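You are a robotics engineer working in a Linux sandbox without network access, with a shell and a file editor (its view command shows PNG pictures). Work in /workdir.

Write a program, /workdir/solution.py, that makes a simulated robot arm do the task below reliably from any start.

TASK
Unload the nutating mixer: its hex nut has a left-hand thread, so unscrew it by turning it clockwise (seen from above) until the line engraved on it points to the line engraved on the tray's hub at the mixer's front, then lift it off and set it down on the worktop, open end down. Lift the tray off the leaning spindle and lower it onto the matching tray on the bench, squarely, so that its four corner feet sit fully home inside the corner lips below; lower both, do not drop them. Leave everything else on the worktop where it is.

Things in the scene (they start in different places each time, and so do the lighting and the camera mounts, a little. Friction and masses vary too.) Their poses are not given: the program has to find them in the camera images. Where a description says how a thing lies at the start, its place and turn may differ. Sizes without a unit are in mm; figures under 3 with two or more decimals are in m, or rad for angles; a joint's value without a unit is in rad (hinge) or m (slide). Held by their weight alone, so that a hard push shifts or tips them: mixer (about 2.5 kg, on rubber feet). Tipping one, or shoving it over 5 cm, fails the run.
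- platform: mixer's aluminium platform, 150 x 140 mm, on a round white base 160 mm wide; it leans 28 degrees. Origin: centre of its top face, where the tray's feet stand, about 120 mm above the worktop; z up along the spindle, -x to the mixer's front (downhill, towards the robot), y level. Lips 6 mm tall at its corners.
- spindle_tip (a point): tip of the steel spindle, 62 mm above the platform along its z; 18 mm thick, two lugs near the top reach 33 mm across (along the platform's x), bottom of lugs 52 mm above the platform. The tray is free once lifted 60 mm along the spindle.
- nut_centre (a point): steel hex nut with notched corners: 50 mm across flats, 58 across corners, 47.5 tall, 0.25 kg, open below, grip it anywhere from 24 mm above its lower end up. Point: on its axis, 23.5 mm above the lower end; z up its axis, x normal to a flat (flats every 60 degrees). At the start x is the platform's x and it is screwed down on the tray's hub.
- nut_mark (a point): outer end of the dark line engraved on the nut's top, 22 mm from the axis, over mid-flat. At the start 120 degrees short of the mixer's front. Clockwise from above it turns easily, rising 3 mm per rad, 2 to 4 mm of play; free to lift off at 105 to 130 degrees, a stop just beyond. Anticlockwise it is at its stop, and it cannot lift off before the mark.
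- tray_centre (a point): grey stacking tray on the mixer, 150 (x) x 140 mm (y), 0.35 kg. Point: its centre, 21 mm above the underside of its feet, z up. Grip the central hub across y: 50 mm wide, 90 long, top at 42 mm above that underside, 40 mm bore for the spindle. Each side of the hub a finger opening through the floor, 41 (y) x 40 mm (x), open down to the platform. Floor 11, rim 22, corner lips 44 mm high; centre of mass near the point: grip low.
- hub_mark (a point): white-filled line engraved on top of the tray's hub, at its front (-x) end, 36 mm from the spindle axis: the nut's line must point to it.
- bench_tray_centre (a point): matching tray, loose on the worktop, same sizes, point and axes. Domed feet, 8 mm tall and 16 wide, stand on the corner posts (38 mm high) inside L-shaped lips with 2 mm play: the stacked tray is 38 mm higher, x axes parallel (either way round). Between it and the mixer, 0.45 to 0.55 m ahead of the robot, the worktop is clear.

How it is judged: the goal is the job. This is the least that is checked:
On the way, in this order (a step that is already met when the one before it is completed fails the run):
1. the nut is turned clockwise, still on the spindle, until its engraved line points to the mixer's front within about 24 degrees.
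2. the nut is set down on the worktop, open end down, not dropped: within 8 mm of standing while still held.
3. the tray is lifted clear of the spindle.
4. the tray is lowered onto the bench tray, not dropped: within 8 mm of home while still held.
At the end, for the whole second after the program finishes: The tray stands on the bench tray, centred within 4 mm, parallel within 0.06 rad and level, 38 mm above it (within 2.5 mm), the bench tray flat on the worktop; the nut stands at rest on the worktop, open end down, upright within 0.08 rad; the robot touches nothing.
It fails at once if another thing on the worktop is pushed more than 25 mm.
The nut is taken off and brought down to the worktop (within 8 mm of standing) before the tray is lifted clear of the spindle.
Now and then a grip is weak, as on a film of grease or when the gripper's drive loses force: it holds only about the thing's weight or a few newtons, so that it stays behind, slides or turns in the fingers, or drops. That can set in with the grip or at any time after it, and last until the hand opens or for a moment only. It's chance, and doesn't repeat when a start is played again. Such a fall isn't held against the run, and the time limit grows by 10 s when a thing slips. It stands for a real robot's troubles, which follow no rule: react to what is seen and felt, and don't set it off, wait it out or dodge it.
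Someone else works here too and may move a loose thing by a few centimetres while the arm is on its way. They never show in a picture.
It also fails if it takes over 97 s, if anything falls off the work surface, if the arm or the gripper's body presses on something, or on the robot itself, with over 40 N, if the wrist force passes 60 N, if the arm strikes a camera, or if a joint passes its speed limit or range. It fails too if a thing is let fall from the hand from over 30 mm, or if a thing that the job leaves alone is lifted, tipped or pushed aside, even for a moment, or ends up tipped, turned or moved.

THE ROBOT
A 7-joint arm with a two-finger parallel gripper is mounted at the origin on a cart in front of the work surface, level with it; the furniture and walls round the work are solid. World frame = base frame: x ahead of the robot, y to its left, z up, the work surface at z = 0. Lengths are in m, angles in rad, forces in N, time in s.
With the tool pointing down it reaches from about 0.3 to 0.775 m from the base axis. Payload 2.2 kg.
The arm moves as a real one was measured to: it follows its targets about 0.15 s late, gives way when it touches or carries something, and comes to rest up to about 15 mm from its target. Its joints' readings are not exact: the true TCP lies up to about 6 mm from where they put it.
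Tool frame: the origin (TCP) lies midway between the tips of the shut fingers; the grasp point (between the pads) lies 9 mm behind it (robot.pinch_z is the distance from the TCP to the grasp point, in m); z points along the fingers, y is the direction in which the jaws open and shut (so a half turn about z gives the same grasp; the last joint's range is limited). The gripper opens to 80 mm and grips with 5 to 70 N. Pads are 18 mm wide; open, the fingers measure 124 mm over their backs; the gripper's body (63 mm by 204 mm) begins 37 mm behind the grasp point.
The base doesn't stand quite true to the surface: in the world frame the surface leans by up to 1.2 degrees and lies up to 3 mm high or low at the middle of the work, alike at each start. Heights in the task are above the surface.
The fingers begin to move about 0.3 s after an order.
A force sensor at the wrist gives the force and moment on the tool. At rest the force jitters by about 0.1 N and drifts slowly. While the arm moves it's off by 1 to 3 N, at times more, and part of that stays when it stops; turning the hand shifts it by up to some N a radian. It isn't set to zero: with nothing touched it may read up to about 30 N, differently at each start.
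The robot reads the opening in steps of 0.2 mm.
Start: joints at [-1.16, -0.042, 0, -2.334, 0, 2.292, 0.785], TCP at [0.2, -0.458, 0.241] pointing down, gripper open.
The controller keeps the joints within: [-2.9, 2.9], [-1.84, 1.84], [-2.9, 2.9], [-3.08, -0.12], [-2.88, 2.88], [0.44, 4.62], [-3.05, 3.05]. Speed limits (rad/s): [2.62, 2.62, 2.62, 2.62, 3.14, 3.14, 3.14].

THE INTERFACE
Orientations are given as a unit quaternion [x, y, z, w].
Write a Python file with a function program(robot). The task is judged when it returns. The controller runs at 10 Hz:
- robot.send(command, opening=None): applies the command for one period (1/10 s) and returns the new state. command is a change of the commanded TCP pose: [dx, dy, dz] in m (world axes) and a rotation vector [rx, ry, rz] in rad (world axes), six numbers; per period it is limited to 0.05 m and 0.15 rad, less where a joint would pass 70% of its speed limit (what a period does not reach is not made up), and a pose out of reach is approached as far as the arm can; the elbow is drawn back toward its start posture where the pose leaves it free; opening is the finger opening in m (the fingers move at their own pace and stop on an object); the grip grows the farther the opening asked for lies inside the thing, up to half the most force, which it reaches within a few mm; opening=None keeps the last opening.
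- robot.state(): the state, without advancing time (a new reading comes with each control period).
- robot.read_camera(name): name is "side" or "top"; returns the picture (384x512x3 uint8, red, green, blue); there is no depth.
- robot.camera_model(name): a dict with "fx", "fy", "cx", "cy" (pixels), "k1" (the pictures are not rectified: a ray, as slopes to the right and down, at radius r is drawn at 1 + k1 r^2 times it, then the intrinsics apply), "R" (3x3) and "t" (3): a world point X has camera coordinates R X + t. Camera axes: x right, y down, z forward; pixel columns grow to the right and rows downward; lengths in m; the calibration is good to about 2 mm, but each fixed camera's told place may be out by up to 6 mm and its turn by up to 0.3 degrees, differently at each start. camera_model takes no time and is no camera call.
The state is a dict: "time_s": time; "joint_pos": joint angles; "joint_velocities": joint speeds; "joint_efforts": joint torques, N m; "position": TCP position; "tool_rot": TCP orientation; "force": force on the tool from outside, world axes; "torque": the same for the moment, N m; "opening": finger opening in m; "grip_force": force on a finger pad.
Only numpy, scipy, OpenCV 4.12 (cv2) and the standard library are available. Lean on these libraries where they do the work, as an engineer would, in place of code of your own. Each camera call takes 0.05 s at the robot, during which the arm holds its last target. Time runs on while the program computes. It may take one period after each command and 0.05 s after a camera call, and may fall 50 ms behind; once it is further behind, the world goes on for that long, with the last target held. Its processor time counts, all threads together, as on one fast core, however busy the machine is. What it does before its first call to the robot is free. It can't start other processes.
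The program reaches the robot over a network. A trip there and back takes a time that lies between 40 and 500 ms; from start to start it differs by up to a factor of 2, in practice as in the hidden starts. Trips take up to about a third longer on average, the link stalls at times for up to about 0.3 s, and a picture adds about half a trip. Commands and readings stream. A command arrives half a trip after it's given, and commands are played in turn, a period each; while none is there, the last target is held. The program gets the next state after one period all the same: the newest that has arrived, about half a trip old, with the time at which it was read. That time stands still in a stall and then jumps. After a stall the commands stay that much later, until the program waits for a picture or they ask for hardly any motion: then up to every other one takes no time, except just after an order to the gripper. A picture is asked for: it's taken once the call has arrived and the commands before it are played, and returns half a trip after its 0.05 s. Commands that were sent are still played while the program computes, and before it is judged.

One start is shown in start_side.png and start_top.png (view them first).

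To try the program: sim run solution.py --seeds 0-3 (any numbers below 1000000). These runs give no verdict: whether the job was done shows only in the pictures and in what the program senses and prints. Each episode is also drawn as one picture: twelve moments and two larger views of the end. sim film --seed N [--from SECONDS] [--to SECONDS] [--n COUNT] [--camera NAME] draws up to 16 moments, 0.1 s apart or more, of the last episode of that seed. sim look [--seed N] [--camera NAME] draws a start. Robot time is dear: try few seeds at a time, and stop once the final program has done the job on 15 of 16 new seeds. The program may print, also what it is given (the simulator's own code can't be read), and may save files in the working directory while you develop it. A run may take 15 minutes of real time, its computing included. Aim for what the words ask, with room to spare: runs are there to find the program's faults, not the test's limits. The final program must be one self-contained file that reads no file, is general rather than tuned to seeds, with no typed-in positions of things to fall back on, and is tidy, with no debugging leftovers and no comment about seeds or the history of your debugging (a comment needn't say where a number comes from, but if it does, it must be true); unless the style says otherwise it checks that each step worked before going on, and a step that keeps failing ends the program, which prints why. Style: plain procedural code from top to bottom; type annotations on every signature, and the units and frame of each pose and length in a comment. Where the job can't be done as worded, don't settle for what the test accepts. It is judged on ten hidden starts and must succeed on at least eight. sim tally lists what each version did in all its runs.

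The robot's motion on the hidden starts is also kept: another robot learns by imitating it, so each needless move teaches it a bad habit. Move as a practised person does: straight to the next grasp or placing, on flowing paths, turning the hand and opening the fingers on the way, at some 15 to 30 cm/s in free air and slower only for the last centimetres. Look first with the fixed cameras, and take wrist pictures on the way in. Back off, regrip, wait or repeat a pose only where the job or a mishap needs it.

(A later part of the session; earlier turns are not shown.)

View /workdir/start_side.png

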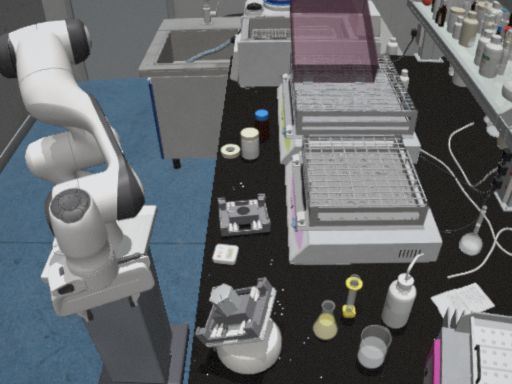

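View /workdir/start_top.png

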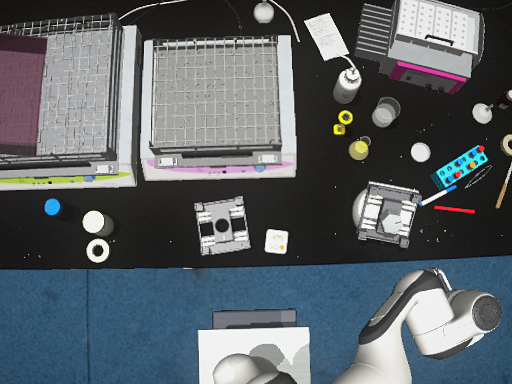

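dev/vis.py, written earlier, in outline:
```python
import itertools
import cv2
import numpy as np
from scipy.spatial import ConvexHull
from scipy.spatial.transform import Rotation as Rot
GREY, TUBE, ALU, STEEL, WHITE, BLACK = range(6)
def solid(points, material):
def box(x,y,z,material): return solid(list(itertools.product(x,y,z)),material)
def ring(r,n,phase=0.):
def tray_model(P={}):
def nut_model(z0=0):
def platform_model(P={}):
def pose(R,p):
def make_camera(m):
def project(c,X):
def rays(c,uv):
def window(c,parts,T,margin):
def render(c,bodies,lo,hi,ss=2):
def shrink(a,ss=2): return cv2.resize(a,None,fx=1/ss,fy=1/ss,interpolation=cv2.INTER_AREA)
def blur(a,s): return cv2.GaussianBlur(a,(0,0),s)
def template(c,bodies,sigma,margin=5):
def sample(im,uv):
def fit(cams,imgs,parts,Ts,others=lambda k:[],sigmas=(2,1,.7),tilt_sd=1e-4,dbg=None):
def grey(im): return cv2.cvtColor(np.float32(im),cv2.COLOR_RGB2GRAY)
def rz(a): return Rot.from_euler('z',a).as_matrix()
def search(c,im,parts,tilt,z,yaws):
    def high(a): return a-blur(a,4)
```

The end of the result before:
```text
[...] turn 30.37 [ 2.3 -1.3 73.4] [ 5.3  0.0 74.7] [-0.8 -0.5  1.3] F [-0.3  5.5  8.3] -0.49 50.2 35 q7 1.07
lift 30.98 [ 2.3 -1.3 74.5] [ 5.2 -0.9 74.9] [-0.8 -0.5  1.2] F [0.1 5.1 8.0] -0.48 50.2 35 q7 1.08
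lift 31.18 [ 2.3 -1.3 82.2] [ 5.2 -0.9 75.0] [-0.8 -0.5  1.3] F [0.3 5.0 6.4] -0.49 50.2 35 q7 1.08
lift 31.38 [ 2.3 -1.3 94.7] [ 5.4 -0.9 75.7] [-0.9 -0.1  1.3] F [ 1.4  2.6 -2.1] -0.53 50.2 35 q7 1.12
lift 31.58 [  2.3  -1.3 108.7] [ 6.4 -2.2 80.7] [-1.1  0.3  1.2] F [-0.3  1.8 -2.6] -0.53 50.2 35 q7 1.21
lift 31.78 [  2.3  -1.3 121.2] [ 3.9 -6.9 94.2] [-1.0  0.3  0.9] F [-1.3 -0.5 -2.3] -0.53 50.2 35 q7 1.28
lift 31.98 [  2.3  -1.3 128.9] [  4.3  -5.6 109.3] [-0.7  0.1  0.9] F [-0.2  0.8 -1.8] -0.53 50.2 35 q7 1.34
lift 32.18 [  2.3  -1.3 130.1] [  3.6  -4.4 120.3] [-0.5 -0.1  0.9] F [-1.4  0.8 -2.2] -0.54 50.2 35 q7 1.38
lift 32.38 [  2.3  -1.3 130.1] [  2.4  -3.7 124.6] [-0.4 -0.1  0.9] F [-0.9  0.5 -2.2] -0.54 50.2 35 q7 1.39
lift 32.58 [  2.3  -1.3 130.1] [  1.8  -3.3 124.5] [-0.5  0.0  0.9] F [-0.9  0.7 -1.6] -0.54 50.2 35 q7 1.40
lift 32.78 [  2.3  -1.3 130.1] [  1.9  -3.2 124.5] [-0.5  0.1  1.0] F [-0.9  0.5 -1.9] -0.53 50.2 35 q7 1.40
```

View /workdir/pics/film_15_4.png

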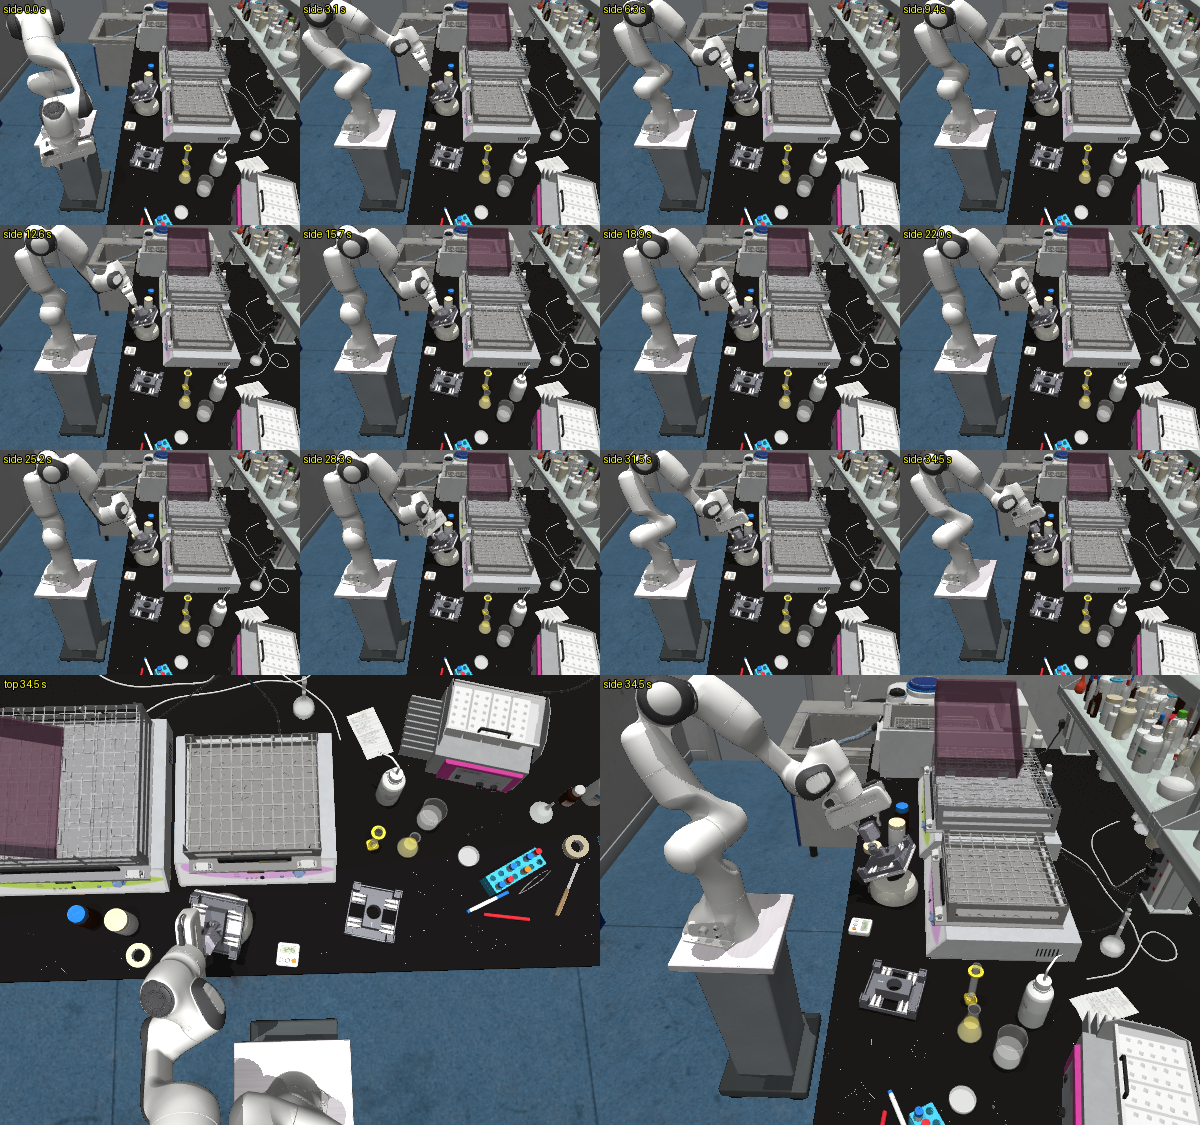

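```bash
cd /workdir/dev; cat > kin.py <<'E'
import numpy as np
from scipy.spatial.transform import Rotation as Rot
DH=[(0,.333,0),(0,0,-1),(0,.316,1),(.0825,0,1),(-.0825,.384,-1),(0,0,1),(.088,0,1)]
def fk(q,L=.107+.1122):
    T=np.eye(4);fr=[]
    for (a,d,k),t in zip(DH,q):
        ca,sa=(1,0) if k==0 else (0,k);c,s=np.cos(t),np.sin(t)
        T=T@np.array([[c,-s,0,a],[s*ca,c*ca,-sa,-sa*d],[s*sa,c*sa,ca,ca*d],[0,0,0,1]]);fr.append(T)
    E=np.eye(4);E[:3,:3]=Rot.from_euler('z',-np.pi/4).as_matrix();E[2,3]=L;T=T@E
    J=np.array([np.r_[np.cross(F[:3,2],T[:3,3]-F[:3,3]),F[:3,2]] for F in fr]).T
    return T,J,fr
E
cat > a2.py <<'E'
from vis import *
from kin import *
import pickle
np.set_printoptions(precision=2,suppress=True,linewidth=200,floatmode='fixed')
im=[]
for f in ('e1_431.pkl','e1_462.pkl'):
    d=pickle.load(open(f,'rb'))
    for i,(t,T,s) in enumerate(d['log']):
        if i%12==0:
            F,J,_=fk(s['joint_pos']);print(t,s['joint_pos'],(F[:3,3]-s['position'])*1e3,(Rot.from_matrix(F[:3,:3])*Rot.from_quat(s['tool_rot']).inv()).magnitude().round(4),d['M'][:3,:3].T@(s['position']-d['M'][:3,3])*1e3, s['force']-d['log'][52][2]['force'])
    for k in (0,1):
        row=[]
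        for t,I,s in [d['pics'][j] for j in (0,2,3,4)]:
            c=project(d['cams'][k],s['position']);row.append(cv2.resize(cv2.getRectSubPix(I[k][:,:,::-1].copy(),(121,121),tuple(np.round(c))),None,fx=4,fy=4,interpolation=cv2.INTER_CUBIC))
        im.append(np.hstack(row))
cv2.imwrite('z.png',np.vstack(im))
E
python3 a2.py
```

View /workdir/dev/z.png

```text
Traceback (most recent call last):
  File "/workdir/dev/a2.py", line 10, in <module>
    F,J,_=fk(s['joint_pos']);print(t,s['joint_pos'],(F[:3,3]-s['position'])*1e3,(Rot.from_matrix(F[:3,:3])*Rot.from_quat(s['tool_rot']).inv()).magnitude().round(4),d['M'][:3,:3].T@(s['position']-d['M'][:3,3])*1e3, s['force']-d['log'][52][2]['force'])
                                                                                ^^^^^^^^^^^^^^^^^^^^^^^^^^^^^^^^^^^^^^^^^^^^^^^^^^^^^^^^^^^^^^^^^^^^^^^^^^^^^^^^
AttributeError: 'float' object has no attribute 'round'
```

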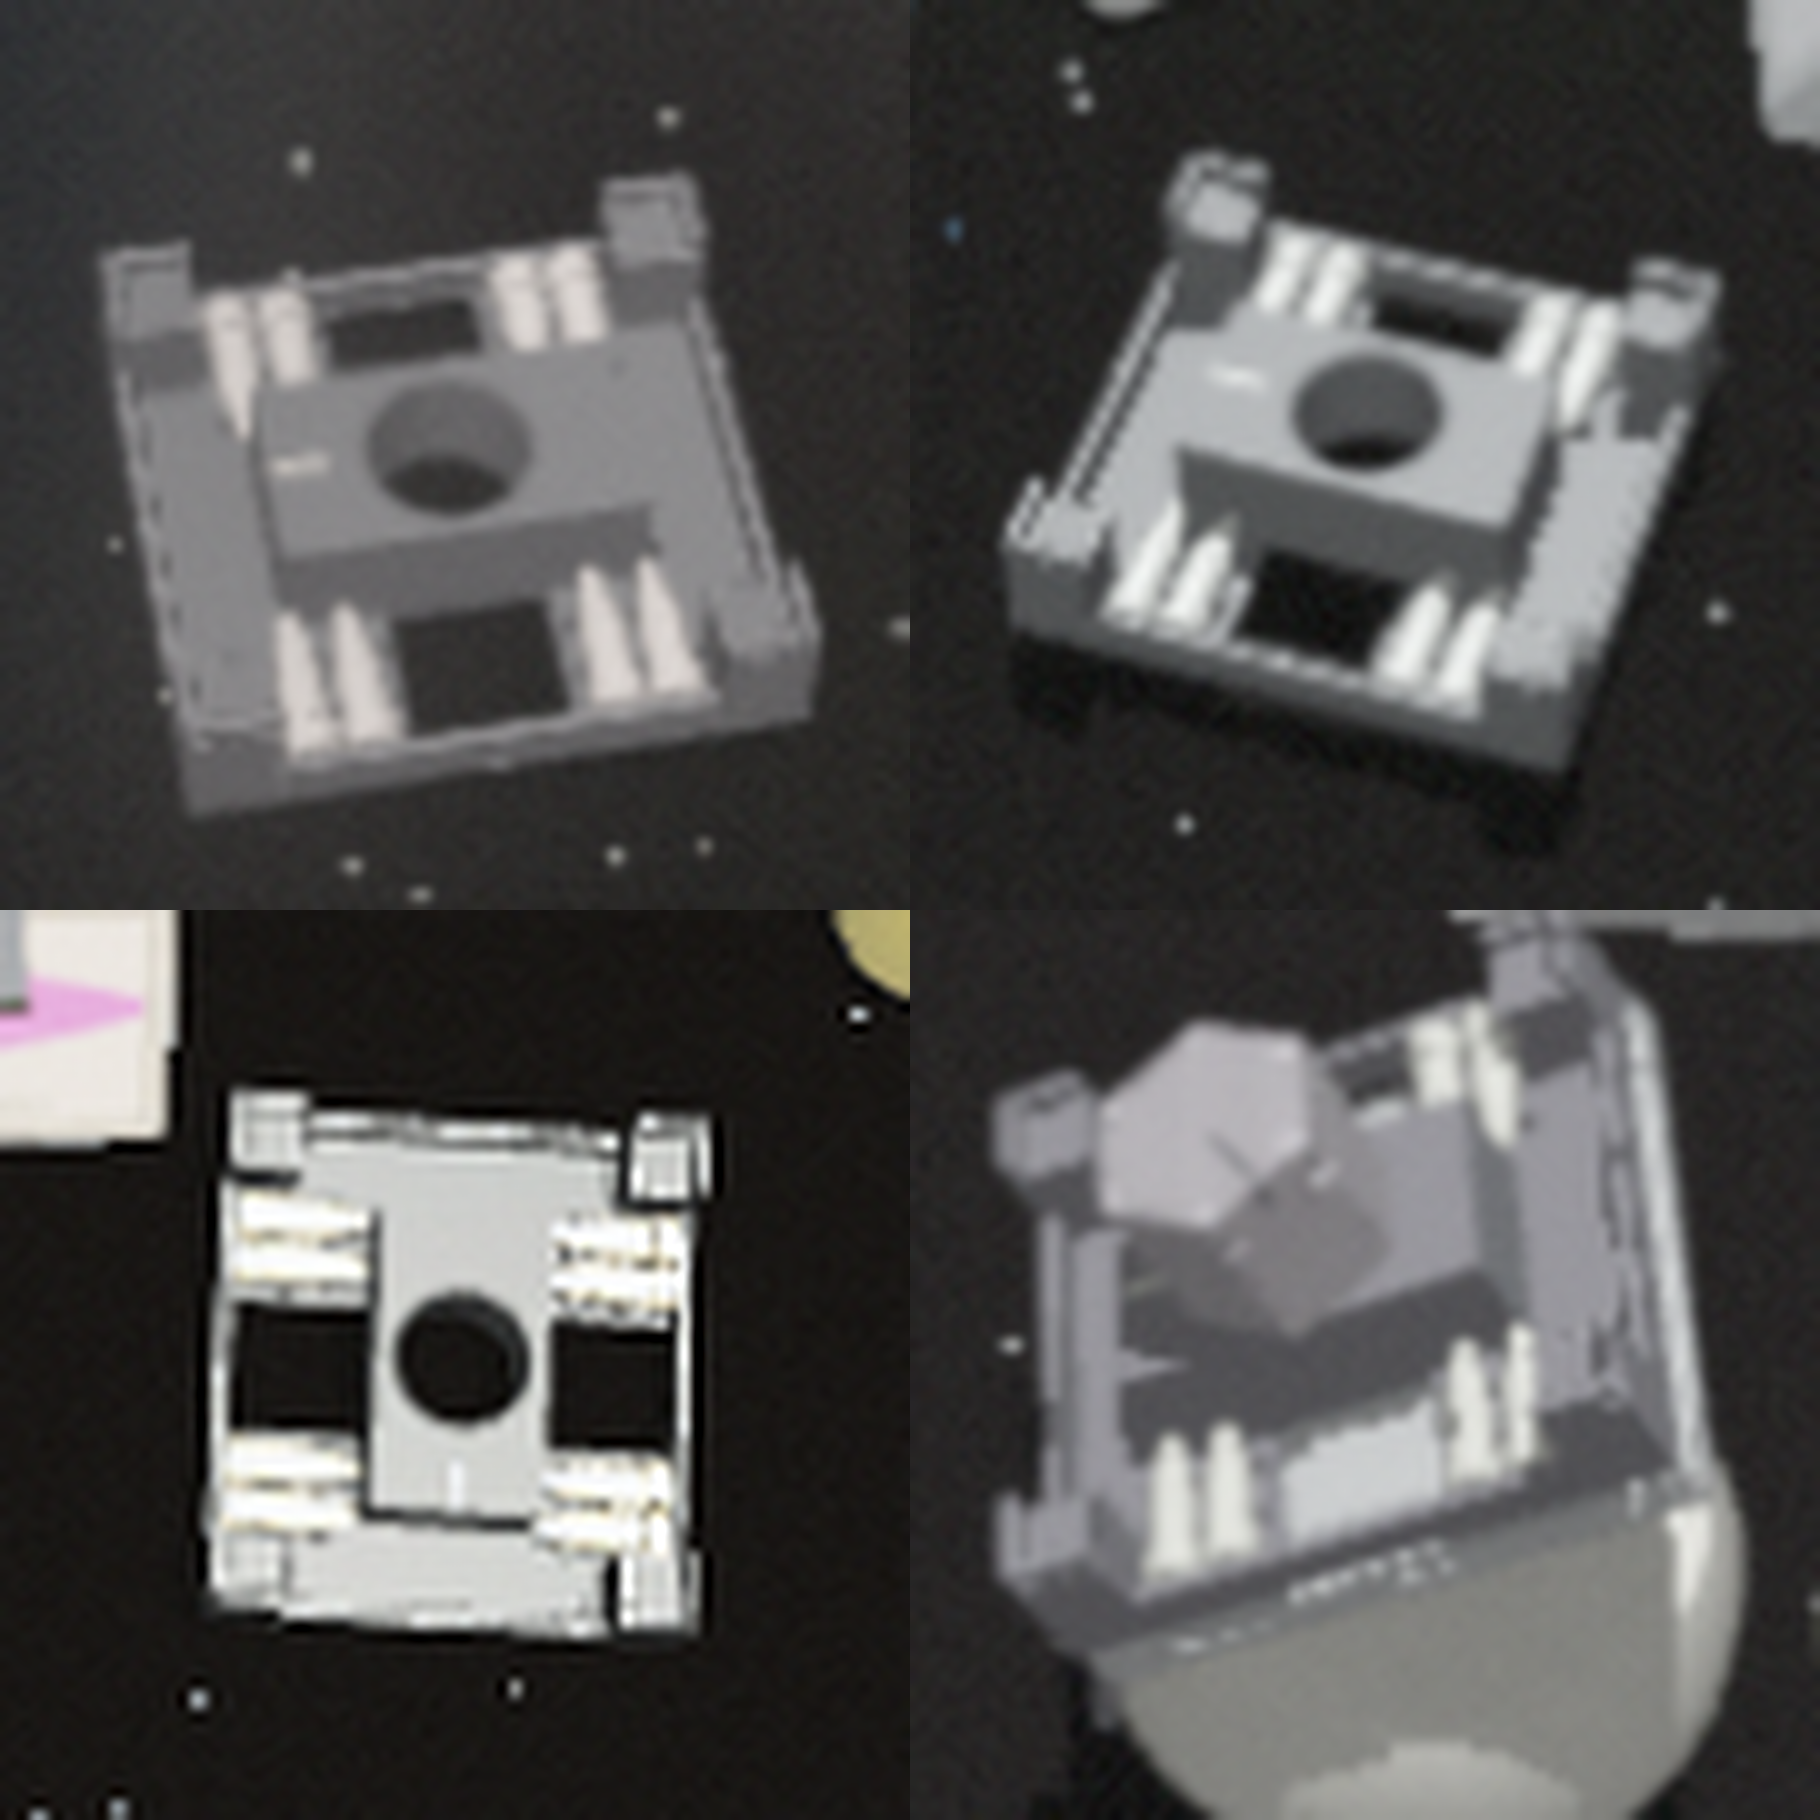

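```bash
cd /workdir/dev; sed -i 's/(Rot.from_matrix(F\[:3,:3\])\*Rot.from_quat(s\[.tool_rot.\]).inv()).magnitude().round(4)/round((Rot.from_matrix(F[:3,:3])*Rot.from_quat(s["tool_rot"]).inv()).magnitude(),4)/' a2.py; python3 a2.py
```

View /workdir/dev/z.png

```text
fly [-1.16 -0.04  0.00 -2.33 -0.00  2.29  0.79] [-0.00 -0.00 -0.00] 0.0 [-117.10 -278.90  202.70] [0.13 0.90 0.19]
fly [-1.00 -0.27  0.03 -2.61  0.11  2.48  0.36] [-0.00 -0.00  0.00] 0.0 [ -72.26 -177.36  185.29] [-0.34 -0.92 -0.60]
fly [-0.47 -0.53 -0.09 -2.88  0.34  2.72 -0.37] [-0.00 -0.00  0.00] 0.0 [ -4.27  -9.08 168.50] [ 0.22 -0.96  0.51]
pre [-0.43 -0.54 -0.11 -2.88  0.35  2.73 -0.42] [-0.00 -0.00  0.00] 0.0 [ -1.03  -1.07 167.87] [-0.51 -0.04 -0.27]
pre [-0.21 -0.33 -0.26 -2.86  0.51  2.95 -0.55] [-0.00 -0.00  0.00] 0.0 [ -4.40   1.89 110.37] [-0.17  0.26 -0.27]
step [-0.20 -0.33 -0.26 -2.86  0.51  2.95 -0.55] [-0.00 -0.00  0.00] 0.0 [ -2.26   2.05 110.79] [ 0.00 -0.06 -0.23]
step [-0.19 -0.33 -0.27 -2.85  0.51  2.95 -0.55] [-0.00 -0.00  0.00] 0.0 [  1.59   2.19 111.79] [-0.10  0.37 -0.31]
step [-0.19 -0.33 -0.28 -2.85  0.51  2.95 -0.55] [-0.00 -0.00  0.00] 0.0 [  1.49   1.81 111.65] [-0.37  0.43  0.20]
step [-0.18 -0.33 -0.29 -2.86  0.51  2.95 -0.55] [-0.00 -0.00  0.00] 0.0 [ -0.21   1.12 111.03] [-0.16  0.46 -0.44]
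step [-0.17 -0.33 -0.29 -2.86  0.51  2.95 -0.55] [-0.00 -0.00  0.00] 0.0 [ -0.66   3.56 110.14] [-0.43  0.31  0.01]
step [-0.17 -0.33 -0.30 -2.86  0.50  2.96 -0.55] [-0.00 -0.00  0.00] 0.0 [ -1.12   4.49 109.67] [-0.81  0.19 -0.05]
step [-0.17 -0.33 -0.31 -2.86  0.50  2.96 -0.55] [-0.00 -0.00  0.00] 0.0 [ -2.30   1.29 109.94] [-0.22  0.31  0.13]
down [ 0.22 -0.18 -0.61 -2.78  0.82  3.06 -0.81] [-0.00 -0.00  0.00] 0.0 [-2.21  3.36 70.19] [ 0.27  0.43 -0.34]
close [ 0.22 -0.16 -0.60 -2.77  0.88  3.06 -0.86] [-0.00 -0.00  0.00] 0.0 [-0.57  2.83 68.58] [-0.09 -0.15  0.13]
push [ 0.16 -0.15 -0.53 -2.76  0.92  3.06 -0.88] [-0.00 -0.00  0.00] 0.0 [ 1.41 -1.31 69.70] [ 0.15 -2.04  0.45]
push [ 0.10 -0.15 -0.47 -2.76  0.94  3.06 -0.90] [-0.00 -0.00  0.00] 0.0 [ 1.43 -1.25 69.82] [ 1.03 -1.75  0.77]
push [ 0.06 -0.14 -0.42 -2.76  0.99  3.06 -0.94] [-0.00 -0.00  0.00] 0.0 [ 1.05 -1.28 69.89] [ 4.18 -2.29  0.82]
push [ 0.00 -0.14 -0.36 -2.76  0.99  3.06 -0.94] [-0.00 -0.00  0.00] 0.0 [ 1.47 -1.07 69.95] [-0.12 -2.83  1.03]
push [-0.03 -0.13 -0.32 -2.75  1.00  3.06 -0.94] [-0.00 -0.00  0.00] 0.0 [ 1.35 -1.27 70.01] [ 1.30 -0.58  0.72]
push [-0.07 -0.13 -0.29 -2.75  1.01  3.05 -0.95] [-0.00 -0.00  0.00] 0.0 [ 1.34 -1.40 69.96] [ 0.98 -1.56  0.34]
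push [-0.09 -0.13 -0.27 -2.75  1.06  3.05 -0.99] [-0.00 -0.00  0.00] 0.0 [ 1.27 -1.37 69.83] [-2.89 -0.70  5.20]
turn [-0.12 -0.13 -0.23 -2.75  1.06  3.04 -0.95] [-0.00 -0.00  0.00] 0.0 [ 1.36 -1.54 70.08] [-1.23  0.69  1.94]
turn [-0.21 -0.13 -0.13 -2.75  1.06  3.04  0.02] [-0.00 -0.00  0.00] 0.0 [ 3.32  0.64 71.14] [-4.28  5.29  5.79]
turn [-0.27 -0.14 -0.08 -2.75  1.05  3.03  1.00] [-0.00 -0.00  0.00] 0.0 [ 5.25  0.38 74.48] [-3.33  5.39  7.40]
lift [-0.26 -0.14 -0.09 -2.75  1.03  3.03  1.08] [-0.00 -0.00  0.00] 0.0 [ 5.21 -0.91 75.01] [-2.08  5.15  5.94]
lift [-0.41 -0.36 -0.05 -2.85  0.64  2.90  1.39] [-0.00 -0.00  0.00] 0.0 [  2.44  -3.72 124.64] [ 0.24  0.54 -2.33]
fly [-1.16 -0.04  0.00 -2.33 -0.00  2.29  0.79] [-0.00 -0.00  0.00] 0.0 [ -25.10 -686.98  153.17] [-0.76 -0.03 -0.27]
fly [-0.80 -0.62  0.19 -2.88  0.14  2.39  0.70] [-0.00 -0.00  0.00] 0.0 [ -10.17 -422.50  152.25] [ 0.68 -1.84 -0.73]
fly [-0.20 -0.67  0.83 -2.81  0.27  2.63  0.93] [ 0.00 -0.00  0.00] 0.0 [ -7.88 -23.44 175.48] [ 0.12  3.12 -0.89]
pre [-0.16 -0.56  0.77 -2.76  0.05  2.65  1.06] [ 0.00 -0.00  0.00] 0.0 [ -2.24  -4.76 171.12] [ 0.10  0.17 -0.22]
pre [-0.29 -0.32  0.81 -2.74 -0.31  2.84  1.32] [ 0.00 -0.00 -0.00] 0.0 [ -3.53  -3.62 110.77] [-0.29  0.15  0.18]
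step [-0.22 -0.30  0.71 -2.74 -0.44  2.84  1.41] [ 0.00 -0.00  0.00] 0.0 [ -0.11  -3.71 111.20] [ 0.30 -0.32 -0.28]
step [-0.13 -0.27  0.60 -2.73 -0.52  2.84  1.45] [ 0.00 -0.00 -0.00] 0.0 [  3.83  -2.36 111.64] [ 0.18  0.48 -0.05]
step [-0.04 -0.26  0.51 -2.73 -0.58  2.83  1.50] [ 0.00 -0.00 -0.00] 0.0 [  1.82  -1.03 111.30] [ 0.14 -0.20  0.18]
step [ 0.03 -0.25  0.44 -2.73 -0.62  2.82  1.54] [ 0.00 -0.00 -0.00] 0.0 [ -1.72  -0.24 111.29] [-0.41 -0.16 -0.51]
step [ 0.08 -0.24  0.38 -2.72 -0.66  2.81  1.56] [ 0.00 -0.00  0.00] 0.0 [ -2.88   1.70 111.39] [ 0.09 -0.06  0.13]
step [ 0.13 -0.23  0.34 -2.71 -0.68  2.80  1.58] [ 0.00 -0.00 -0.00] 0.0 [ -1.63   3.00 111.08] [ 0.06 -0.05 -0.45]
step [ 0.16 -0.23  0.30 -2.71 -0.69  2.80  1.59] [ 0.00 -0.00 -0.00] 0.0 [ -0.45   1.08 110.96] [ 0.18  0.18 -0.29]
down [ 0.13 -0.08  0.27 -2.65 -0.95  2.81  1.79] [ 0.00 -0.00 -0.00] 0.0 [-3.52 -5.85 69.08] [-0.04 -0.52 -0.40]
close [ 0.18 -0.07  0.22 -2.65 -0.97  2.81  1.79] [ 0.00 -0.00 -0.00] 0.0 [-1.68 -5.71 67.58] [-0.44 -0.05  0.06]
push [ 0.23 -0.07  0.17 -2.65 -0.97  2.81  1.80] [ 0.00 -0.00 -0.00] 0.0 [-1.92 -5.44 67.66] [-0.32  0.27 -0.38]
push [ 0.25 -0.07  0.14 -2.64 -0.98  2.81  1.80] [ 0.00 -0.00  0.00] 0.0 [-1.15 -4.86 67.68] [-1.43 -0.39  0.24]
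push [ 0.27 -0.07  0.12 -2.64 -0.99  2.81  1.81] [ 0.00 -0.00 -0.00] 0.0 [-1.98 -4.60 67.63] [-0.85 -1.28  1.41]
push [ 0.29 -0.07  0.11 -2.64 -0.99  2.81  1.81] [ 0.00 -0.00 -0.00] 0.0 [-1.94 -4.50 67.70] [-0.90 -2.13  0.41]
push [ 0.30 -0.07  0.10 -2.64 -0.99  2.81  1.81] [ 0.00 -0.00 -0.00] 0.0 [-1.80 -4.68 67.64] [-2.21 -0.16  0.47]
push [ 0.30 -0.07  0.10 -2.64 -0.99  2.81  1.81] [ 0.00 -0.00  0.00] 0.0 [-1.68 -4.85 67.59] [-2.36 -0.51  2.11]
push [ 0.30 -0.07  0.09 -2.64 -1.00  2.81  1.82] [ 0.00 -0.00 -0.00] 0.0 [-1.74 -4.98 67.50] [-2.73  0.28  3.32]
turn [ 0.31 -0.07  0.09 -2.64 -1.00  2.81  1.88] [ 0.00 -0.00 -0.00] 0.0 [-1.81 -4.72 67.61] [-2.12  0.68  0.77]
turn [ 0.31 -0.07  0.10 -2.64 -1.00  2.81  2.85] [ 0.00 -0.00 -0.00] 0.0 [-2.13  2.58 70.77] [ 2.71  5.08 -1.79]
turn [-0.72 -0.27  1.23 -2.70 -0.21  2.94  3.03] [ 0.00 -0.00 -0.00] 0.0 [ 1.29  9.40 79.35] [ 2.70  2.93 -2.63]
lift [-0.74 -0.31  1.26 -2.70 -0.13  2.95  3.03] [ 0.00 -0.00 -0.00] 0.0 [ 2.37  8.20 80.95] [ 1.43  4.47 -1.37]
lift [-0.36 -0.44  0.95 -2.75  0.03  2.82  2.94] [ 0.00 -0.00  0.00] 0.0 [  1.96   5.49 130.99] [-0.53  0.31 -3.46]
```

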